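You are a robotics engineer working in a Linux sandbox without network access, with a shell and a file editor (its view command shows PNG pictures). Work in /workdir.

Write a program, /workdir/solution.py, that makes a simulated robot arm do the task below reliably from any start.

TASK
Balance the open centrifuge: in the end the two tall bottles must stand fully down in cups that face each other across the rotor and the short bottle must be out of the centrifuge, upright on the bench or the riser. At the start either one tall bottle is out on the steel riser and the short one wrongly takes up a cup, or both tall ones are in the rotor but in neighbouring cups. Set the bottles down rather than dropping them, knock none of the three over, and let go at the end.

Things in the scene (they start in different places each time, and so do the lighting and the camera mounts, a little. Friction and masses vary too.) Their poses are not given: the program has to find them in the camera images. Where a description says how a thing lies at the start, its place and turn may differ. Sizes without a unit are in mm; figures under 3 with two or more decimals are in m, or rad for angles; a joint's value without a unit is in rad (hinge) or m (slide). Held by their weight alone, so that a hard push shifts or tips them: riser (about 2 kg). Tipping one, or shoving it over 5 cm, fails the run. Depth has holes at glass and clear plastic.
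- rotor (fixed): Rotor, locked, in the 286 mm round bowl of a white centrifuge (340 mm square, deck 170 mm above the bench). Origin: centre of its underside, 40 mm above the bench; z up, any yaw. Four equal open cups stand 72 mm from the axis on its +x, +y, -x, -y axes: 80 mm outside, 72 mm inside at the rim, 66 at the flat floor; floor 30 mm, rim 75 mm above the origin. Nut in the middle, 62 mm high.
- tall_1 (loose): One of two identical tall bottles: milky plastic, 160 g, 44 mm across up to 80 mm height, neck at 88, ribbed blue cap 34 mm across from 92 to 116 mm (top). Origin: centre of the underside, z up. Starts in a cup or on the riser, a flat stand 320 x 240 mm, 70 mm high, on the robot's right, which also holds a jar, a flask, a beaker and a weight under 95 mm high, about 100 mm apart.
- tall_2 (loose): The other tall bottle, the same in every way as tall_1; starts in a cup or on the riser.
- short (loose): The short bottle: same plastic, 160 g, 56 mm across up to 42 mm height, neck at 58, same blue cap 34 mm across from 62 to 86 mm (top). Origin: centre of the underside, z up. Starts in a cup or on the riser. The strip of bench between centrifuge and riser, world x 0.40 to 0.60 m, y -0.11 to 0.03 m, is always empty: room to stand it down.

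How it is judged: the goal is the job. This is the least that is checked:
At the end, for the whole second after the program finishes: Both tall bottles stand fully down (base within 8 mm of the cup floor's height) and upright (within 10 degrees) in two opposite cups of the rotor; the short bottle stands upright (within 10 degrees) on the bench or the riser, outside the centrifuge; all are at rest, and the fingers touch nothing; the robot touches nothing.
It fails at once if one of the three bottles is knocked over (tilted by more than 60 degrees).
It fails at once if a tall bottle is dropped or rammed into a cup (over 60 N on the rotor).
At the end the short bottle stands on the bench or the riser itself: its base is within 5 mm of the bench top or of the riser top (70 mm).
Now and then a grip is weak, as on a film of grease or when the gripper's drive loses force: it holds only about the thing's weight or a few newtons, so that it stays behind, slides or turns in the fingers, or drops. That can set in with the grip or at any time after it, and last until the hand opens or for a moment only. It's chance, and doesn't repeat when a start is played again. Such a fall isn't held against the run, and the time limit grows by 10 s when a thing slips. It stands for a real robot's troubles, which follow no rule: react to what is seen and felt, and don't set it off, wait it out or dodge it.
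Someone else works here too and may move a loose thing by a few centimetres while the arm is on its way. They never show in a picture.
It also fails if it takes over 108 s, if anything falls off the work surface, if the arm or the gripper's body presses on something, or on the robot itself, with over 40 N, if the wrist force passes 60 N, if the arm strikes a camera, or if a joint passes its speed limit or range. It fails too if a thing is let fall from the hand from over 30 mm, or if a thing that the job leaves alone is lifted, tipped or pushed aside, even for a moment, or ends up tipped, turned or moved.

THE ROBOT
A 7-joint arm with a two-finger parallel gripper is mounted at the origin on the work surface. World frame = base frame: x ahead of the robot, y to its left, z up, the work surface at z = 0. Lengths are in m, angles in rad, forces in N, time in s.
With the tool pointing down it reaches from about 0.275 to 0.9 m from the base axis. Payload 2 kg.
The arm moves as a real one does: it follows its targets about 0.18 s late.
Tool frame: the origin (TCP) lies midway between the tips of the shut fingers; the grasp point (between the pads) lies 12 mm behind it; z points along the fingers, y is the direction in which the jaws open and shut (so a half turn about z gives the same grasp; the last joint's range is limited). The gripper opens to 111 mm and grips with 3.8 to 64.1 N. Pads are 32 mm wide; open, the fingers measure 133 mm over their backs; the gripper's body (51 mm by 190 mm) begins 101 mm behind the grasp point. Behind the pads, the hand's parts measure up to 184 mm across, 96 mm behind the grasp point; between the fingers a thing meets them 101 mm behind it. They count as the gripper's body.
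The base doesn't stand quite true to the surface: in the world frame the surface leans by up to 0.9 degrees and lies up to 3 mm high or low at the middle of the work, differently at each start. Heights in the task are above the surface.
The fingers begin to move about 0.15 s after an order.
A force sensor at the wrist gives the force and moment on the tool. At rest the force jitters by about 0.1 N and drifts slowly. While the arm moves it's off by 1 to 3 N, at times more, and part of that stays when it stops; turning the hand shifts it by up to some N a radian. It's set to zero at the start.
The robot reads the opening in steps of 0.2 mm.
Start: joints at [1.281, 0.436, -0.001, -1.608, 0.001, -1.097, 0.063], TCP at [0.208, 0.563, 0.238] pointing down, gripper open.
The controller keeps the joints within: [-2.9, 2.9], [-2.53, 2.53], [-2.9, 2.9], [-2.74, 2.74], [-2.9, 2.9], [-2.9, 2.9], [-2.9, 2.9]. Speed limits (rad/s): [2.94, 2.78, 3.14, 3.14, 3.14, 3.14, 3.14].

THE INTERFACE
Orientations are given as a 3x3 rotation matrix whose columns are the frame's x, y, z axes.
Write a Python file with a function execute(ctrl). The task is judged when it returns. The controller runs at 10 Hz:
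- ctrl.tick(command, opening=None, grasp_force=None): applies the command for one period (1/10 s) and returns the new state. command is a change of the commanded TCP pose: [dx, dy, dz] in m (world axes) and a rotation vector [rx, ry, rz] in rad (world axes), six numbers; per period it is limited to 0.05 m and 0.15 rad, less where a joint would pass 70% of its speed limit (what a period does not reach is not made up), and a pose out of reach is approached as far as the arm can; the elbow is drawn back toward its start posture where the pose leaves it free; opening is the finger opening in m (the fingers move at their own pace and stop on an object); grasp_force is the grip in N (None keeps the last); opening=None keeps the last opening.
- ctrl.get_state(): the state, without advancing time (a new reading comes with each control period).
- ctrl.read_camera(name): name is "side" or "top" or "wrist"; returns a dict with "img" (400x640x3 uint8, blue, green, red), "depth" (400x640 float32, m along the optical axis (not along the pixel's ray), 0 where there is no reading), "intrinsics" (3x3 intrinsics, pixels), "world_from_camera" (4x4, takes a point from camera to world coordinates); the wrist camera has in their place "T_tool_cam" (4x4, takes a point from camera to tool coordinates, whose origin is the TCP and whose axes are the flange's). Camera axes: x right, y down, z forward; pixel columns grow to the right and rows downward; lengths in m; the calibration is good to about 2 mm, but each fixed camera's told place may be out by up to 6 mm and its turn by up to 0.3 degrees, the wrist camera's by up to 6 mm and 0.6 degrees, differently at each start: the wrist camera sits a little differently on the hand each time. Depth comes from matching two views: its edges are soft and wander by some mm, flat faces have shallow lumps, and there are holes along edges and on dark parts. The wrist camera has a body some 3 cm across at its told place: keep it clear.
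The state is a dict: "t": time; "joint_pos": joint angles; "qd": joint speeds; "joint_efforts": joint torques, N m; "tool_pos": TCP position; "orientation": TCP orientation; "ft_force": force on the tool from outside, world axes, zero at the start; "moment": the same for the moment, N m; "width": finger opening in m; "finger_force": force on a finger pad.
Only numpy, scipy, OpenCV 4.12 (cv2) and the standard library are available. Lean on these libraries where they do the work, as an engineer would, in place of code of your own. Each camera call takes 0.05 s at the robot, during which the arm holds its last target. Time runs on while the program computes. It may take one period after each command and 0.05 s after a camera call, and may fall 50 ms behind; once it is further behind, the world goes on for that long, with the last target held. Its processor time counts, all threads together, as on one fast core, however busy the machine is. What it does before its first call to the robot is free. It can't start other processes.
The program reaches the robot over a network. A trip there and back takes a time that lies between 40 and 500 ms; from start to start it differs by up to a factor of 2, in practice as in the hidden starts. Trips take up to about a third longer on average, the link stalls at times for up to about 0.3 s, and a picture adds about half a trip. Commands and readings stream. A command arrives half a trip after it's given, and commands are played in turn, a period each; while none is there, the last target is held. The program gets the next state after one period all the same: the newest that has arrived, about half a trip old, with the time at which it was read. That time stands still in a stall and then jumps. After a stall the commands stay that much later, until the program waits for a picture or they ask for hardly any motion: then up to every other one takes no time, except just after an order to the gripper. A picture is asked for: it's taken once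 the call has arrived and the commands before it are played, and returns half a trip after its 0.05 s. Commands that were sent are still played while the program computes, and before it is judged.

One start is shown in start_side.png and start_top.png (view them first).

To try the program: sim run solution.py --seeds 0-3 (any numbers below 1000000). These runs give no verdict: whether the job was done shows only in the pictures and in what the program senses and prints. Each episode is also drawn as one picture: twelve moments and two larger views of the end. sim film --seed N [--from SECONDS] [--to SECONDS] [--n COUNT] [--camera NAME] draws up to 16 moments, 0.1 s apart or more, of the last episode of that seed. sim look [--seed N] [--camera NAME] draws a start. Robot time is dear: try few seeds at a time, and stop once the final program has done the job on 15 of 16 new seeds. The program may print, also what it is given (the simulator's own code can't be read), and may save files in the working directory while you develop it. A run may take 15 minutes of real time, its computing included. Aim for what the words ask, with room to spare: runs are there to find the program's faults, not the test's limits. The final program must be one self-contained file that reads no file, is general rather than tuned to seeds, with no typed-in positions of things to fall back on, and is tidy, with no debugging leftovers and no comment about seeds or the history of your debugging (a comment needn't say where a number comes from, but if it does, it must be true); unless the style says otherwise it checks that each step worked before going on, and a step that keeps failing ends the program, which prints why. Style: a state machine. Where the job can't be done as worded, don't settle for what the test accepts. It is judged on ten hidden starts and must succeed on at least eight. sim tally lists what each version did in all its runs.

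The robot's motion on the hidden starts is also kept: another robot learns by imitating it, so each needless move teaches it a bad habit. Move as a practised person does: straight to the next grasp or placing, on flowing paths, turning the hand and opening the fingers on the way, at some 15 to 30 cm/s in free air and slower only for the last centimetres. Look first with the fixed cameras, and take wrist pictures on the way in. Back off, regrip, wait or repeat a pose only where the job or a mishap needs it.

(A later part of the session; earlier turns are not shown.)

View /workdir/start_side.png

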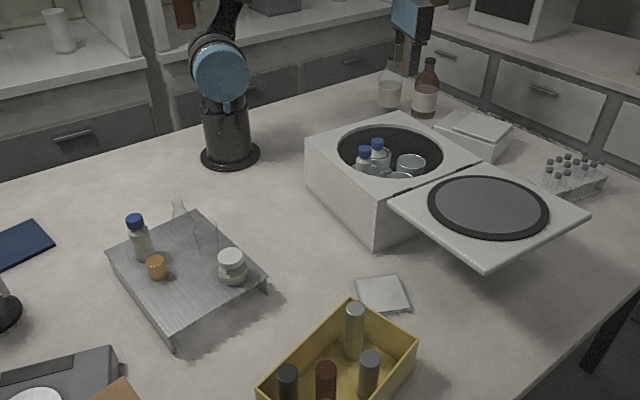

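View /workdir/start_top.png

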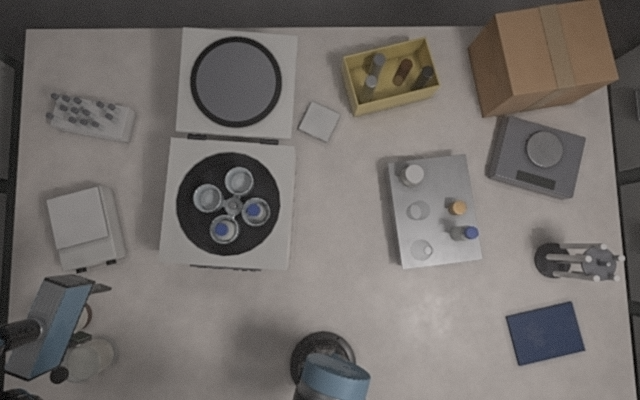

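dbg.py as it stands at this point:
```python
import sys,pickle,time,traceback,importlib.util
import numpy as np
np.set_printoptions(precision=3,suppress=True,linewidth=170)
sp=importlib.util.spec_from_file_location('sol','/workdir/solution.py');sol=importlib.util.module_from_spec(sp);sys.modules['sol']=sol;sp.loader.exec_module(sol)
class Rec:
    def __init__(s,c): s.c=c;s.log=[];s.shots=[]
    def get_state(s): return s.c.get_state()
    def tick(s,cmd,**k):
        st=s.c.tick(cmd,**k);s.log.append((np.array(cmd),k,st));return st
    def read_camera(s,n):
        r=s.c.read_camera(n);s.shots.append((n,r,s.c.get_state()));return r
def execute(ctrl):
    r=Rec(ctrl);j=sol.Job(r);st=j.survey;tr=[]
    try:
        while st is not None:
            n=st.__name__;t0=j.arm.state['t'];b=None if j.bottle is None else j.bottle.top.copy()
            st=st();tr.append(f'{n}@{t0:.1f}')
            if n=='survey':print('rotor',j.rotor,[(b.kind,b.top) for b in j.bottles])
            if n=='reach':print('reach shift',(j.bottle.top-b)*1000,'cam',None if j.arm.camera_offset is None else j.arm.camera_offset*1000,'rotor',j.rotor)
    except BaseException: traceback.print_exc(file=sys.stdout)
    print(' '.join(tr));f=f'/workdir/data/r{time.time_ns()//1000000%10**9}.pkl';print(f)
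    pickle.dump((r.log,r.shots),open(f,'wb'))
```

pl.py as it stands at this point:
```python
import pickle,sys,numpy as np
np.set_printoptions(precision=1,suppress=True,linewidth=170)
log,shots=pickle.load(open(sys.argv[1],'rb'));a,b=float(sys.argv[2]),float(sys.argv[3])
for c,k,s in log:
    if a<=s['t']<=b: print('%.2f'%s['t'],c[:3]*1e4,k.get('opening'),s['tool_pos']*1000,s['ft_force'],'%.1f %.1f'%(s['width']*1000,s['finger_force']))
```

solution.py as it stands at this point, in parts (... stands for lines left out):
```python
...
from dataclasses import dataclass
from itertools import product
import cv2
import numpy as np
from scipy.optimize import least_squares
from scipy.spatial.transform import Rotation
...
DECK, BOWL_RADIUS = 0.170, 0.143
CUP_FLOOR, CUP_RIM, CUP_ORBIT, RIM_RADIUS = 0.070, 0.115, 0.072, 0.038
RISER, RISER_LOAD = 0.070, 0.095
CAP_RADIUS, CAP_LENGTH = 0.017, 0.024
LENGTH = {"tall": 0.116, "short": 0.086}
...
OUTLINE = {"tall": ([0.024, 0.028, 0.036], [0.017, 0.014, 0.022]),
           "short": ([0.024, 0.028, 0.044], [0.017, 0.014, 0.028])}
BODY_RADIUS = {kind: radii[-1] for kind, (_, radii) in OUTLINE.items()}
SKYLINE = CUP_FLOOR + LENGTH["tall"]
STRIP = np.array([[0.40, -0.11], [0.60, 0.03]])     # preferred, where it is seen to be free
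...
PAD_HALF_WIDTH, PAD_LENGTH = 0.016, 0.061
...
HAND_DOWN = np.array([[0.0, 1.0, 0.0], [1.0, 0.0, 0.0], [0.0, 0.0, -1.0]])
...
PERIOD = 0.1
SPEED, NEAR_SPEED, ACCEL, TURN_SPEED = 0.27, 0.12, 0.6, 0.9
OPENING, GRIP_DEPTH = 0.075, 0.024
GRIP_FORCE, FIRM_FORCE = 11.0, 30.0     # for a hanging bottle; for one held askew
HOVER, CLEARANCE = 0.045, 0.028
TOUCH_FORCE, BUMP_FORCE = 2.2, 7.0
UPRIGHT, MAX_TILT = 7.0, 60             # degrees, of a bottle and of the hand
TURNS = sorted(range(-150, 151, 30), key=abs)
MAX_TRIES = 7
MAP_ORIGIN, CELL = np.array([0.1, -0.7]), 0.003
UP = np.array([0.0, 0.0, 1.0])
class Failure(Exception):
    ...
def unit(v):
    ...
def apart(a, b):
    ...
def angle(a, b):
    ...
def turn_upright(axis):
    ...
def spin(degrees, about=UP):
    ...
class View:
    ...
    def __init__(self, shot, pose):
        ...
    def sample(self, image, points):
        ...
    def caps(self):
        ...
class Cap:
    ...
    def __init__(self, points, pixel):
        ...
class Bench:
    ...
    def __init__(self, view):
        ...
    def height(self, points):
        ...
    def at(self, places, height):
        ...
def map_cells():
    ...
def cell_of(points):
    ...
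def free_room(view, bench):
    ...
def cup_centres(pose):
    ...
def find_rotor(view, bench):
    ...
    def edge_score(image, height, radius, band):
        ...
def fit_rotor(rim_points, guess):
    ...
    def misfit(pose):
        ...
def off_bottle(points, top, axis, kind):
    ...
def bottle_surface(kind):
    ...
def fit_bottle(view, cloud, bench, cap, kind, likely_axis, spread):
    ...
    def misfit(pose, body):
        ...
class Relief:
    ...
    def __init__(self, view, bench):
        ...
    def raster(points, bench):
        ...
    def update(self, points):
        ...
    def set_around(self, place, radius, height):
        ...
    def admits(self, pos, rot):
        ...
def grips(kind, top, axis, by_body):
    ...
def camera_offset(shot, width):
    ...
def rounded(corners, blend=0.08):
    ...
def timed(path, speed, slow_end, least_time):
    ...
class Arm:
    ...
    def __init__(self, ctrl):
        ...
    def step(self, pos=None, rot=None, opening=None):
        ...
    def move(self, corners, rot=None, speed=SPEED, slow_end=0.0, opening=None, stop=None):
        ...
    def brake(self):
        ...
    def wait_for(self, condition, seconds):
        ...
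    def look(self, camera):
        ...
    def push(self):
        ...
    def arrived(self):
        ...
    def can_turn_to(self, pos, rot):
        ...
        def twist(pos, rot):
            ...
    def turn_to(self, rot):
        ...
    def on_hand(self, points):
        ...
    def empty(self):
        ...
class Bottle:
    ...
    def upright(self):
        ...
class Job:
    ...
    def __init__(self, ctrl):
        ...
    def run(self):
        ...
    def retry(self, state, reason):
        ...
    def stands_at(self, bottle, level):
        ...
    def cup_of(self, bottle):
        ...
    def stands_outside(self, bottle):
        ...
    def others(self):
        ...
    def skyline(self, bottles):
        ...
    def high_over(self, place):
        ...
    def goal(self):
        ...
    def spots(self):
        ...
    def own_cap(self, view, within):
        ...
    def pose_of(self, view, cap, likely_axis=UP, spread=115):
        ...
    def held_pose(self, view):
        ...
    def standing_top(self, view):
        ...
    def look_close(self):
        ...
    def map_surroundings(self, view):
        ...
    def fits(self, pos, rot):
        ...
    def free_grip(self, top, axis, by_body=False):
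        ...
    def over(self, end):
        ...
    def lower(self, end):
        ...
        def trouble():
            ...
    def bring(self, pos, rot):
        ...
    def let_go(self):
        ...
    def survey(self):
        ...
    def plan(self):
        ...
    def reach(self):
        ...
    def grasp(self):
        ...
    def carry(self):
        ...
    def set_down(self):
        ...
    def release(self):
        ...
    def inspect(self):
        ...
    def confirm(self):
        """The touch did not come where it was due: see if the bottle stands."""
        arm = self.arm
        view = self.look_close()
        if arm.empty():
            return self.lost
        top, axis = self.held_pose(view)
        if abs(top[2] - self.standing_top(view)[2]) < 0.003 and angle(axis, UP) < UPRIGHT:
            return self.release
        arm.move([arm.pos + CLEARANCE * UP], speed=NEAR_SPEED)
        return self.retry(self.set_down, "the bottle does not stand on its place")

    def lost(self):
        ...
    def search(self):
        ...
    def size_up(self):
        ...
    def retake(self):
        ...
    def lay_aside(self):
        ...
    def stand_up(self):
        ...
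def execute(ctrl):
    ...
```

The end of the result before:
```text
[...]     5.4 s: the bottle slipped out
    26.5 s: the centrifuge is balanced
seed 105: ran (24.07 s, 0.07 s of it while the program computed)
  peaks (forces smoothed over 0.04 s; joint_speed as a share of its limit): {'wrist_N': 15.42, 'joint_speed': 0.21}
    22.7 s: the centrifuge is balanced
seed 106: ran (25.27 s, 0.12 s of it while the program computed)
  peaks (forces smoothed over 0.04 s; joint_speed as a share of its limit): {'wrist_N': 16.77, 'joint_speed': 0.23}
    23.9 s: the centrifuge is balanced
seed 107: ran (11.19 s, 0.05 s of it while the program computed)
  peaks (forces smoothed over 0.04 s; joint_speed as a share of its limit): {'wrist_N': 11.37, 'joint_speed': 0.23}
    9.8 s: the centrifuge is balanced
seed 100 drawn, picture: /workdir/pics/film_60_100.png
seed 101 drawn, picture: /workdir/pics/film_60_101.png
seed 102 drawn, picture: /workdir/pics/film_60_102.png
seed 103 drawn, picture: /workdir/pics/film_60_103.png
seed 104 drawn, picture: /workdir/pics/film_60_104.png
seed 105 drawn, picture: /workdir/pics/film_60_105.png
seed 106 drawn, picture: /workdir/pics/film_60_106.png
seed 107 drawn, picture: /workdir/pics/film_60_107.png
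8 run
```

```bash
cd /workdir; sim film --seed 100 --from 16 --to 23.5 --n 16 --camera wrist; cat > ends.py <<'E'
import cv2,sys,numpy as np
ims=[]
for f in sys.argv[2:]:
    im=cv2.imread(f)[675:];im=cv2.resize(im,None,fx=.8,fy=.8,interpolation=cv2.INTER_AREA);cv2.putText(im,f[-7:-4],(5,45),0,1,(0,0,255),2);ims.append(im)
cv2.imwrite(sys.argv[1],np.vstack([np.hstack(ims[i:i+2]) for i in range(0,len(ims),2)]))
E
python3 ends.py a.png pics/film_60_10?.png
```

View /workdir/a.png

View /workdir/pics/part_3_100.png

```text
picture: /workdir/pics/part_3_100.png
```

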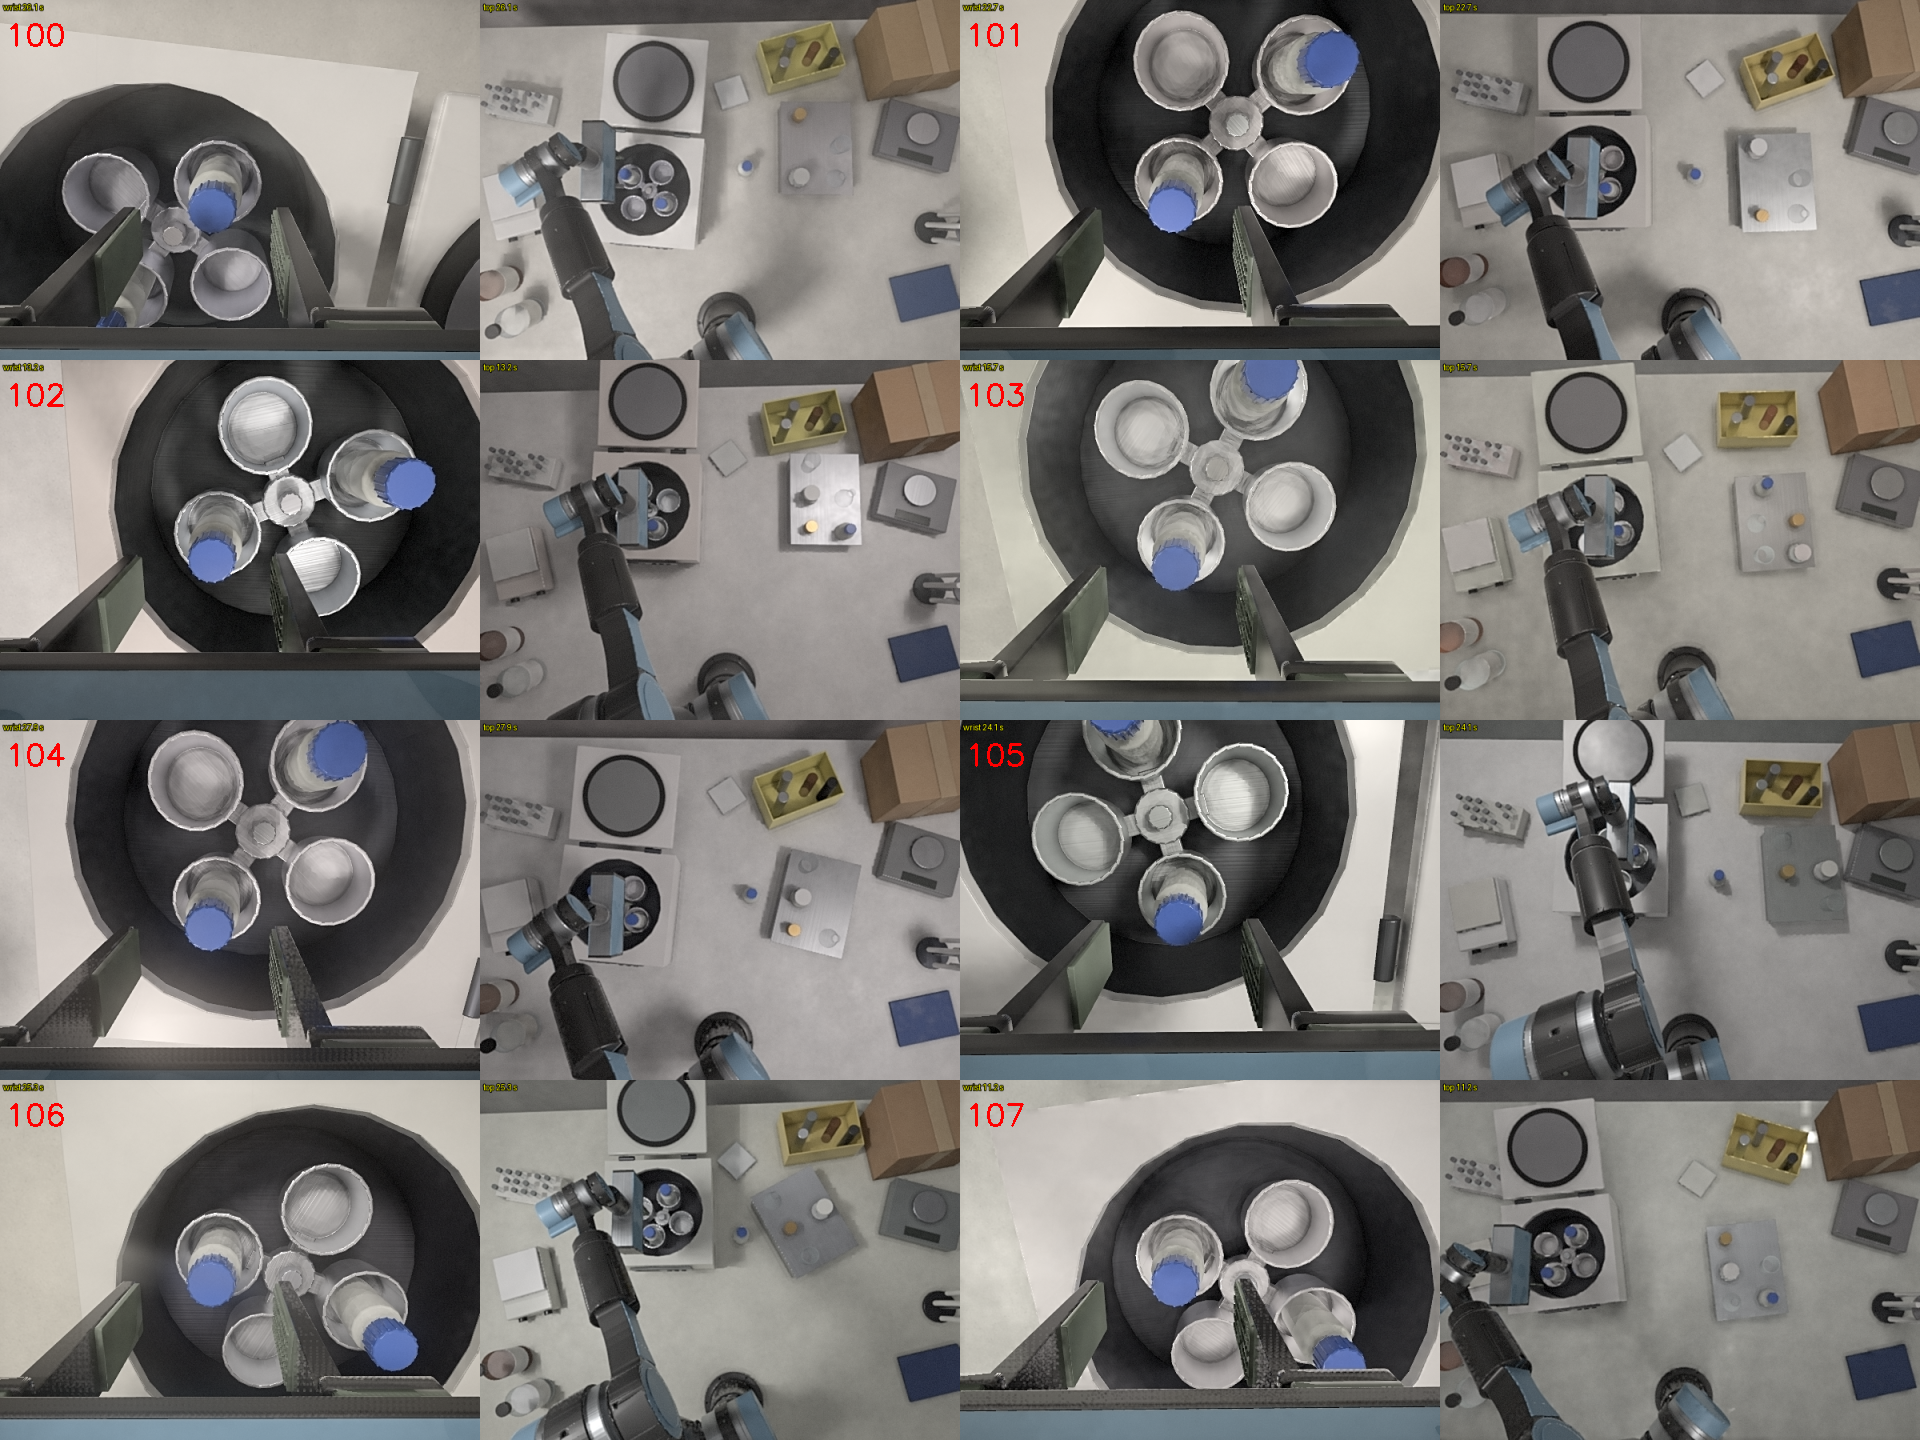

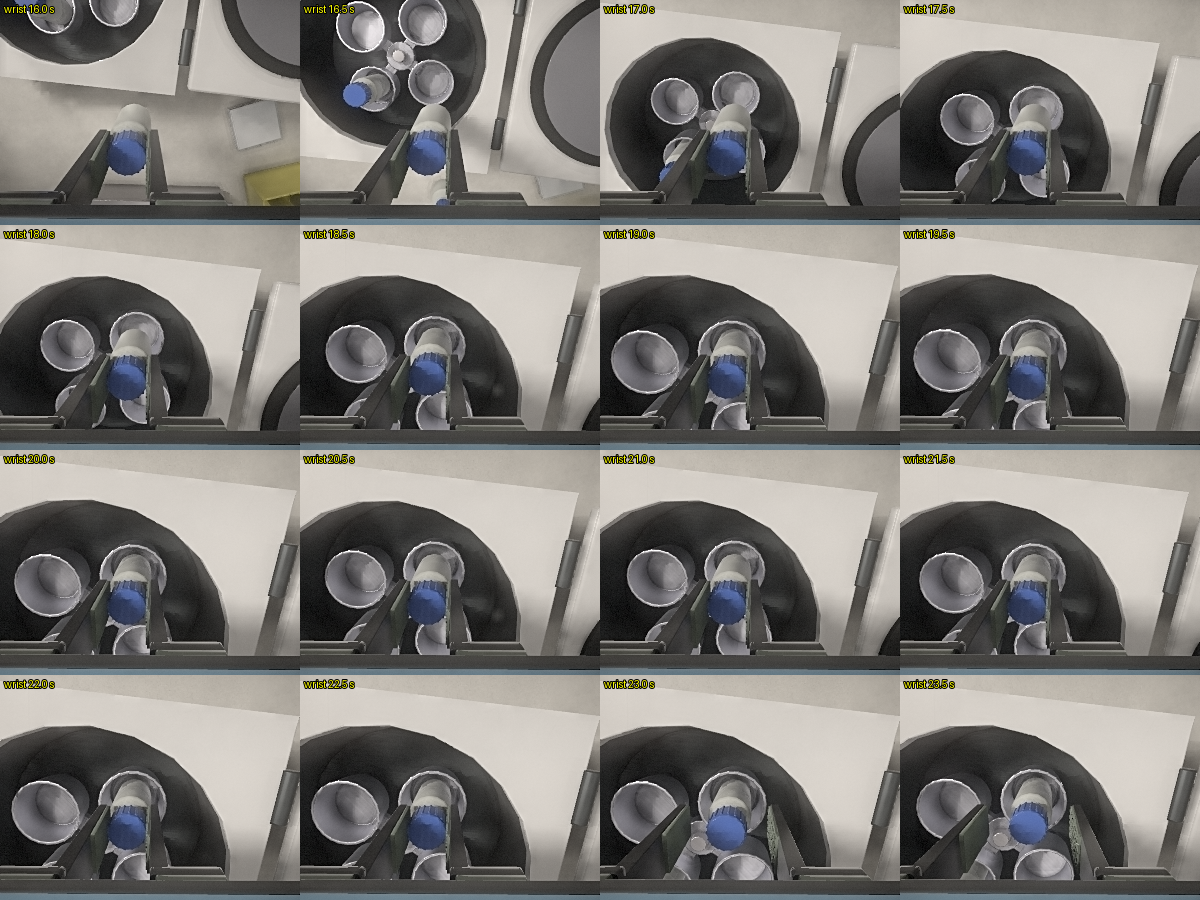

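```bash
cd /workdir; sim run dbg.py --seeds 100 | tee o.txt | cut -c1-300; python3 pl.py $(grep -o '/workdir/data/r.*pkl' o.txt) 17 22
```

```text
seed 100: ran (22.34 s, 0.07 s of it while the program computed)
  peaks (forces smoothed over 0.04 s; joint_speed as a share of its limit): {'wrist_N': 16.96, 'joint_speed': 0.25}
  printed:
    rotor [0.445 0.236 0.9  ] [('tall', array([ 0.587, -0.25 ,  0.186])), ('tall', array([0.402, 0.179, 0.186])), ('short', array([0.388, 0.277, 0.156]))]
    reach shift [ 3.361 14.107  0.553] cam [-4.71   0.618  0.563] rotor [0.449 0.245 0.902]
    reach shift [ 5.73   6.07  -1.457] cam [-4.71   0.618  0.563] rotor [0.449 0.245 0.902]
    21.0 s: the centrifuge is balanced
    survey@0.0 plan@0.2 reach@0.2 grasp@2.7 carry@4.4 set_down@7.4 release@9.1 plan@9.6 reach@9.6 grasp@11.9 carry@13.6 set_down@16.8 release@18.8 plan@19.3 inspect@19.3
    /workdir/data/r220271855.pkl
seed 100 drawn, picture: /workdir/pics/film_61_100.png
1 run
17.07 [0. 0. 0.] None [493.4 300.4 239.4] [-0.   0.6 -1.6] 33.8 10.9
17.51 [  0.8   0.  -30.5] None [493.4 301.5 235.4] [ 0.6  0.4 -1.4] 33.8 10.9
17.61 [  1.3   0.1 -88.4] None [493.2 301.7 235. ] [ 0.5  0.5 -1.6] 33.8 10.9
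17.71 [   0.9    0.  -119.3] None [493.4 301.7 234.8] [ 0.6  0.1 -0.9] 33.8 10.9
17.81 [   0.5    0.  -119.5] None [494.4 302.2 233.4] [ 1.   0.8 -0.3] 33.8 10.9
17.91 [   0.3    0.  -119.5] None [494.8 302.4 227.9] [ 0.6  0.8 -0.3] 33.8 10.9
18.01 [   0.1    0.  -106. ] None [494.3 302.2 217.9] [-0.2  1.3 -0.7] 33.8 10.9
18.11 [  0.    0.  -53.6] None [493.8 302.  206. ] [ 0.7  0.6 -0.8] 33.8 10.9
18.22 [  0.    0.  -39.8] None [493.7 302.  193.2] [ 0.7  0.2 -1.8] 33.8 10.9
18.31 [  0.    0.  -39.8] None [493.6 301.9 183.4] [ 0.4 -0.4 -2.5] 33.8 10.9
18.42 [  0.    0.  -20.9] None [493.5 301.8 175. ] [ 0.4 -0.2 -1.7] 33.8 10.9
18.51 [0. 0. 0.] None [493.8 301.9 170.5] [ 0.5  0.2 -2.1] 33.8 10.9
18.61 [0. 0. 0.] None [494.  302.  166.7] [ 0.5  0.4 -1.2] 33.8 10.9
18.72 [0. 0. 0.] None [494.  302.  163.5] [ 0.5  0.7 -1.5] 33.8 10.9
18.82 [0. 0. 0.] None [493.9 301.9 162.3] [-0.7  0.7  8. ] 33.8 10.9
18.91 [0. 0. 0.] 0.075 [493.8 301.8 162.3] [-0.7  0.5  5.8] 33.8 10.9
19.02 [0. 0. 0.] None [493.8 301.8 162.3] [-0.6  0.6  6.3] 33.8 10.9
19.12 [0. 0. 0.] None [493.8 301.8 162.2] [-1.   0.6  7. ] 33.8 10.9
19.20 [0. 0. 0.] None [493.9 301.9 162. ] [0.8 0.5 0.3] 40.0 0.0
19.31 [0. 0. 0.] None [493.6 301.7 161.4] [0.5 0.3 0.1] 66.5 0.0
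19.42 [ 0.  0. 29.] None [493.7 301.7 161.1] [ 0.8  0.5 -0.1] 74.2 0.0
19.51 [ 0.   0.  83.9] None [493.8 301.8 161.2] [0.6 0.4 0.1] 75.0 0.0
19.62 [  0.    0.  141.2] None [494.1 302.  161.5] [0.6 0.6 0.1] 75.0 0.0
19.72 [  0.    0.  183.2] None [493.7 301.8 162.7] [ 0.6  0.7 -0.2] 75.0 0.0
19.81 [  0.    0.  141.2] None [493.3 301.5 167.4] [ 0.2  0.1 -0.2] 75.0 0.0
19.91 [ 0.   0.  83.9] None [493.5 301.6 178.6] [ 0.2  0.4 -0.2] 75.0 0.0
20.01 [ 0.  0. 29.] None [494.1 302.  194.5] [-0.1  0.3  1.5] 75.0 0.0
20.11 [0. 0. 0.] None [494.7 302.5 210.2] [0.1 1.4 1.1] 75.0 0.0
20.22 [0. 0. 0.] None [494.8 302.5 222.3] [0.4 0.3 0.5] 75.0 0.0
20.31 [0. 0. 0.] None [494.5 302.3 227.3] [0.2 0.6 0.8] 75.0 0.0
```

```bash
cd /workdir; python3 - <<'E'
s=open('solution.py').read()
a='''        if abs(top[2] - self.standing_top(view)[2]) < 0.003 and angle(axis, UP) < UPRIGHT:
            return self.release
'''
assert a in s
s=s.replace(a,'''        gap = top[2] - self.standing_top(view)[2]
        if angle(axis, UP) < UPRIGHT and -0.003 < gap < 0.02:
            if gap < 0.002 or self.lower(arm.state["tool_pos"] - gap * UP):
                return self.release
            return self.retry(self.confirm, "the bottle is not felt to touch down")
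''').replace('see if the bottle stands."""','see how far the bottle is from standing."""')
open('solution.py','w').write(s)
E
sim run solution.py --seeds 200-207 | grep -v -e printed -e drawn; sim run solution.py --seeds 208-215 | grep -v -e printed -e drawn; python3 ends.py a.png pics/film_*_20[0-7].png; python3 ends.py b.png pics/film_*_20[89].png pics/film_*_21?.png; sim tally
```

View /workdir/a.png

View /workdir/b.png

```text
seed 200: ran (12.38 s, 0.07 s of it while the program computed)
  peaks (forces smoothed over 0.04 s; joint_speed as a share of its limit): {'wrist_N': 16.74, 'joint_speed': 0.24}
    10.9 s: the centrifuge is balanced
seed 201: ran (24.77 s, 0.07 s of it while the program computed)
  peaks (forces smoothed over 0.04 s; joint_speed as a share of its limit): {'wrist_N': 22.61, 'joint_speed': 0.25}
    23.3 s: the centrifuge is balanced
seed 202: ran (23.13 s, 0.12 s of it while the program computed)
  peaks (forces smoothed over 0.04 s; joint_speed as a share of its limit): {'wrist_N': 17.17, 'joint_speed': 0.24}
    21.7 s: the centrifuge is balanced
seed 203: ran (12.61 s, 0.07 s of it while the program computed)
  peaks (forces smoothed over 0.04 s; joint_speed as a share of its limit): {'wrist_N': 15.2, 'joint_speed': 0.24}
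    11.2 s: the centrifuge is balanced
seed 204: ran (11.82 s, 0.11 s of it while the program computed)
  peaks (forces smoothed over 0.04 s; joint_speed as a share of its limit): {'wrist_N': 12.3, 'joint_speed': 0.25}
    10.4 s: the centrifuge is balanced
seed 205: ran (23.61 s, 0.11 s of it while the program computed)
  peaks (forces smoothed over 0.04 s; joint_speed as a share of its limit): {'wrist_N': 18.21, 'joint_speed': 0.25}
    22.2 s: the centrifuge is balanced
seed 206: ran (24.37 s, 0.06 s of it while the program computed)
  peaks (forces smoothed over 0.04 s; joint_speed as a share of its limit): {'wrist_N': 18.26, 'joint_speed': 0.21}
    22.9 s: the centrifuge is balanced
seed 207: ran (22.89 s, 0.05 s of it while the program computed)
  peaks (forces smoothed over 0.04 s; joint_speed as a share of its limit): {'wrist_N': 21.66, 'joint_speed': 0.25}
    21.5 s: the centrifuge is balanced
8 run
seed 208: ran (23.62 s, 0.12 s of it while the program computed)
  peaks (forces smoothed over 0.04 s; joint_speed as a share of its limit): {'wrist_N': 16.98, 'joint_speed': 0.24}
    22.2 s: the centrifuge is balanced
seed 209: ran (11.2 s, 0.12 s of it while the program computed)
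  peaks (forces smoothed over 0.04 s; joint_speed as a share of its limit): {'wrist_N': 7.84, 'joint_speed': 0.23}
    9.8 s: the centrifuge is balanced
seed 210: ran (24.34 s, 0.11 s of it while the program computed)
  peaks (forces smoothed over 0.04 s; joint_speed as a share of its limit): {'wrist_N': 20.62, 'joint_speed': 0.25}
    22.9 s: the centrifuge is balanced
seed 211: ran (24.77 s, 0.12 s of it while the program computed)
  peaks (forces smoothed over 0.04 s; joint_speed as a share of its limit): {'wrist_N': 20.76, 'joint_speed': 0.24}
    23.3 s: the centrifuge is balanced
seed 212: ran (24.2 s, 0.07 s of it while the program computed)
  peaks (forces smoothed over 0.04 s; joint_speed as a share of its limit): {'wrist_N': 12.92, 'joint_speed': 0.22}
    22.8 s: the centrifuge is balanced
seed 213: ran (12.02 s, 0.06 s of it while the program computed)
  peaks (forces smoothed over 0.04 s; joint_speed as a share of its limit): {'wrist_N': 8.87, 'joint_speed': 0.23}
    10.6 s: the centrifuge is balanced
seed 214: ran (23.61 s, 0.06 s of it while the program computed)
  peaks (forces smoothed over 0.04 s; joint_speed as a share of its limit): {'wrist_N': 19.73, 'joint_speed': 0.25}
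    22.2 s: the centrifuge is balanced
seed 215: ran (11.59 s, 0.07 s of it while the program computed)
  peaks (forces smoothed over 0.04 s; joint_speed as a share of its limit): {'wrist_N': 18.36, 'joint_speed': 0.24}
    10.2 s: the centrifuge is balanced
8 run
version 1, cap.py: 6 runs, on seeds 0-5; peak wrist force 0 N, highest fall 0 mm, largest shift of a thing to be left alone 0 mm
version 2, probe.py: 2 runs, on seeds 3-4; peak wrist force 36 N, highest fall 0 mm, largest shift of a thing to be left alone 0 mm
version 3, dbg.py: 24 runs, on seeds 0-21; peak wrist force 48 N, highest fall 7 mm, largest shift of a thing to be left alone 27 mm
version 4, inj.py: 14 runs, on seeds 0-1,3,5-7,9-10,12-13,16; peak wrist force 40 N, highest fall 179 mm, largest shift of a thing to be left alone 0 mm
version 5, mov.py: 2 runs, on seeds 6,8; peak wrist force 22 N, highest fall 0 mm, largest shift of a thing to be left alone 0 mm
version 6, inj.py: 4 runs, on seeds 12-13,16-17; peak wrist force 22 N, highest fall 31 mm, largest shift of a thing to be left alone 3 mm
version 7, solution.py: 8 runs, on seeds 100-107; peak wrist force 24 N, highest fall 0 mm, largest shift of a thing to be left alone 0 mm
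version 8, dbg.py: 1 runs, on seeds 100; peak wrist force 17 N, highest fall 0 mm, largest shift of a thing to be left alone 0 mm
version 9, solution.py as it stands: 16 runs, on seeds 200-215; peak wrist force 23 N, highest fall 0 mm, largest shift of a thing to be left alone 0 mm
```

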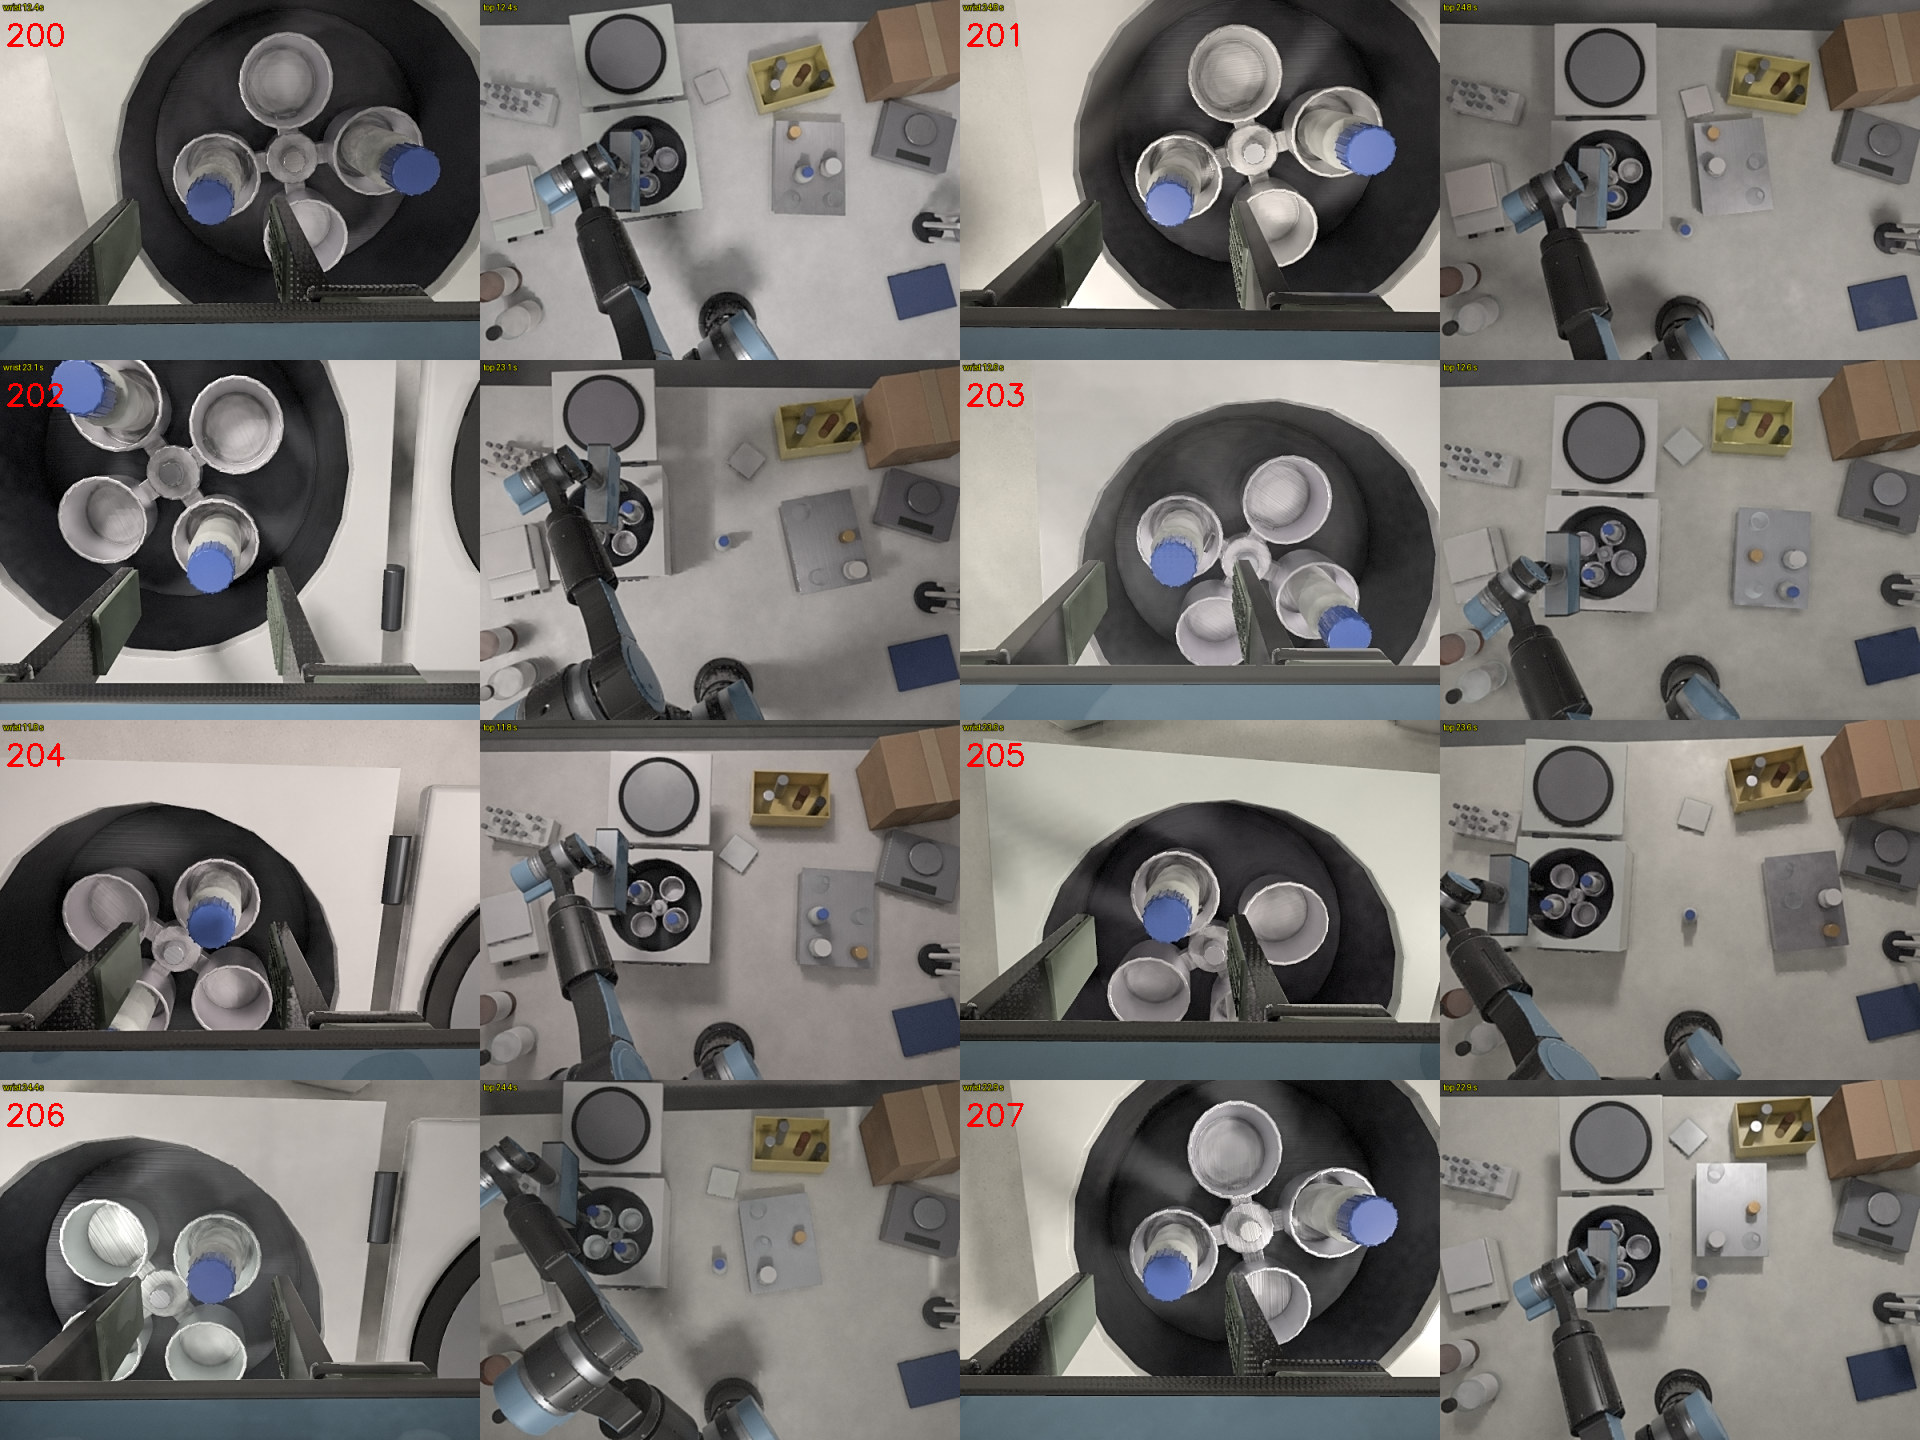

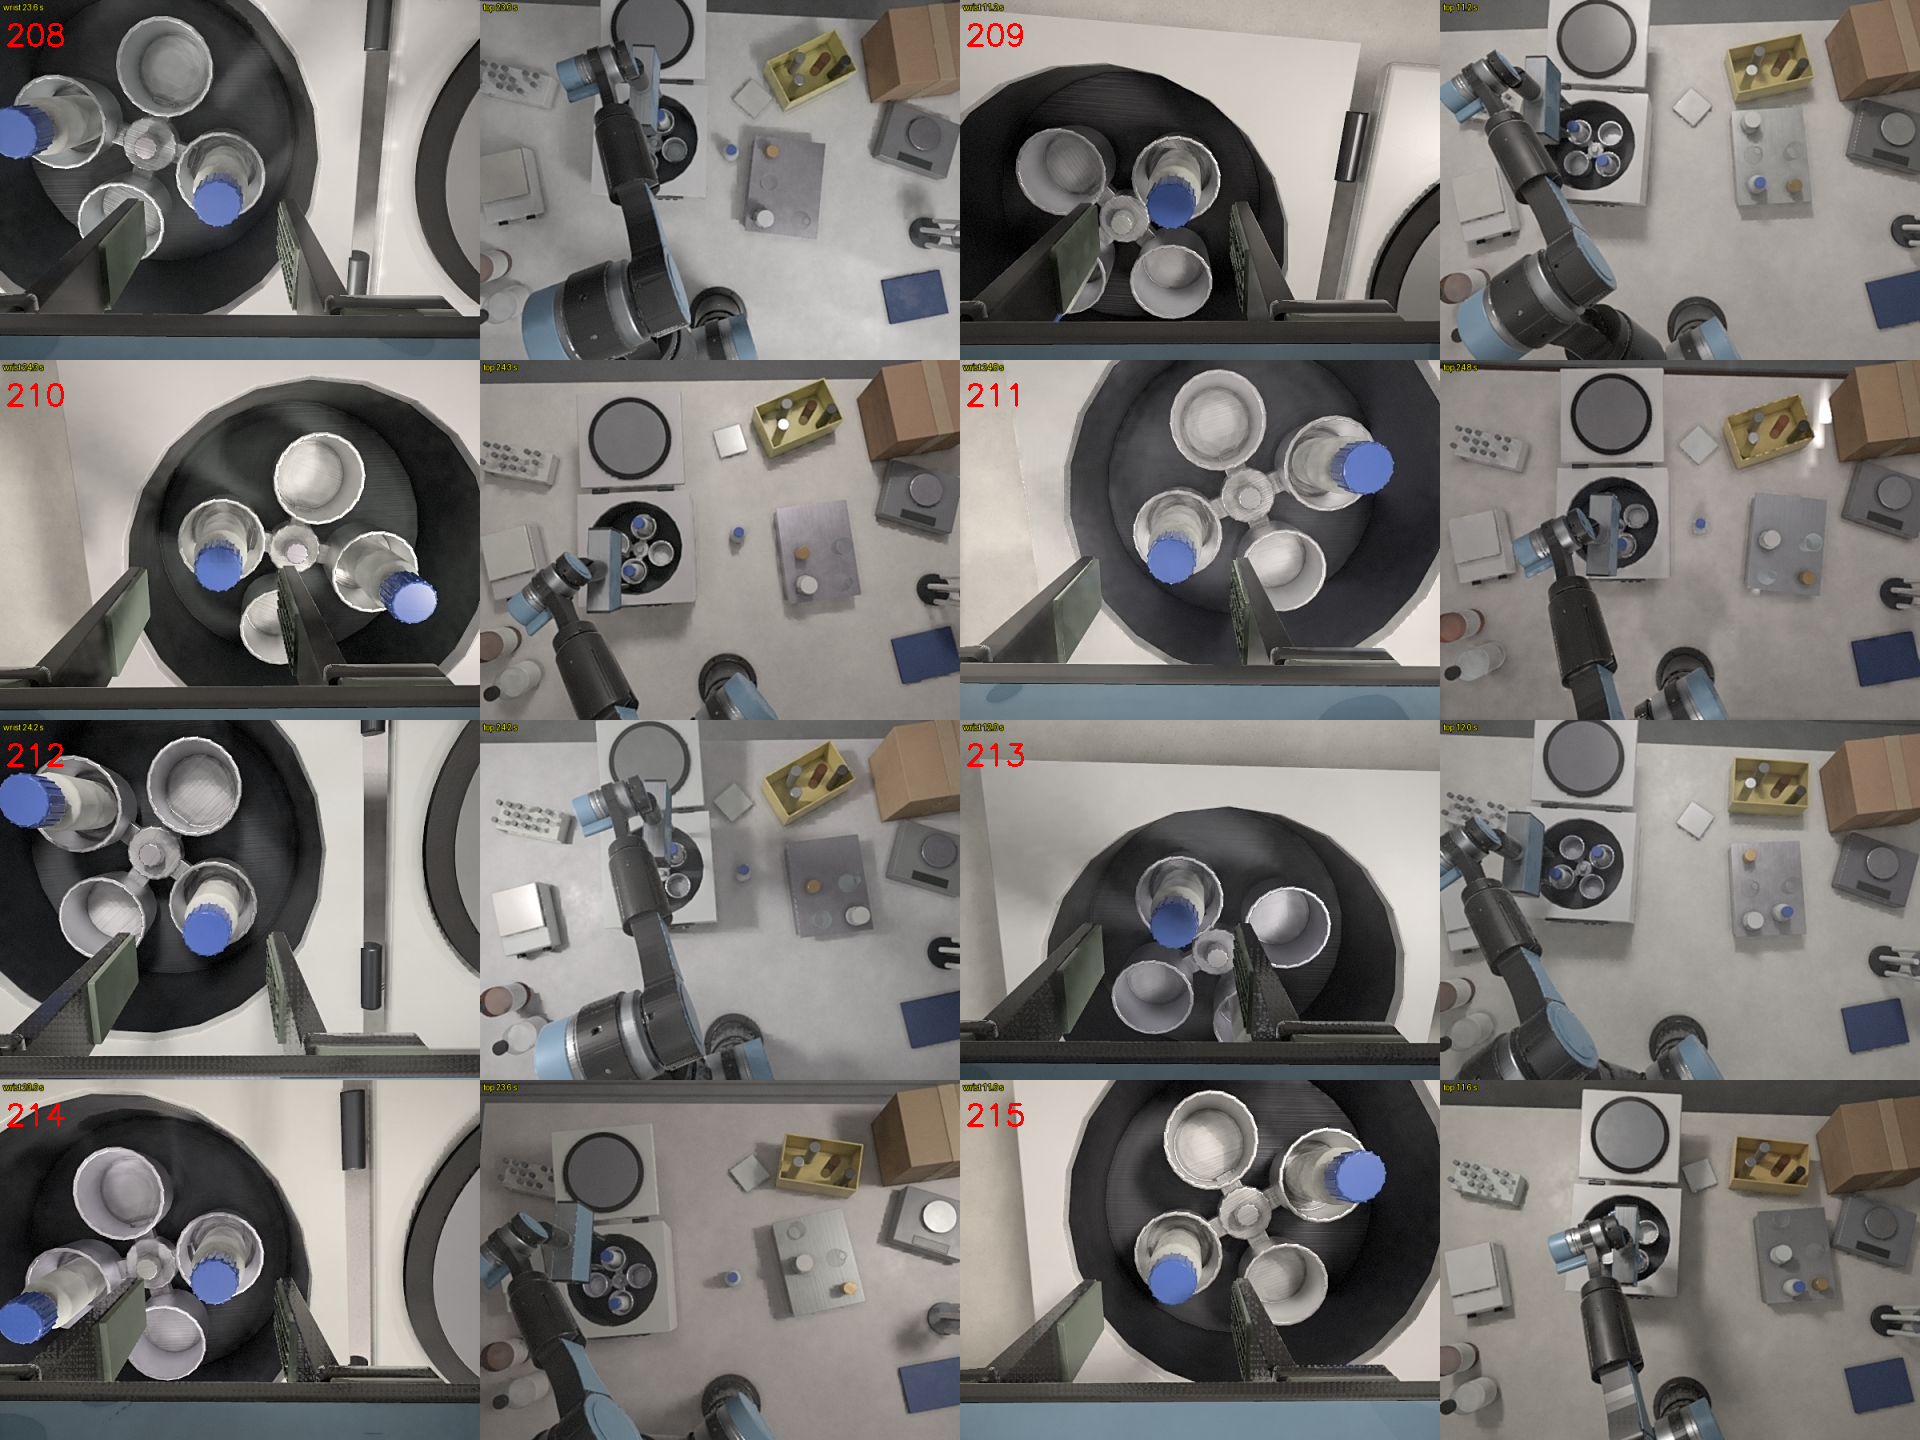

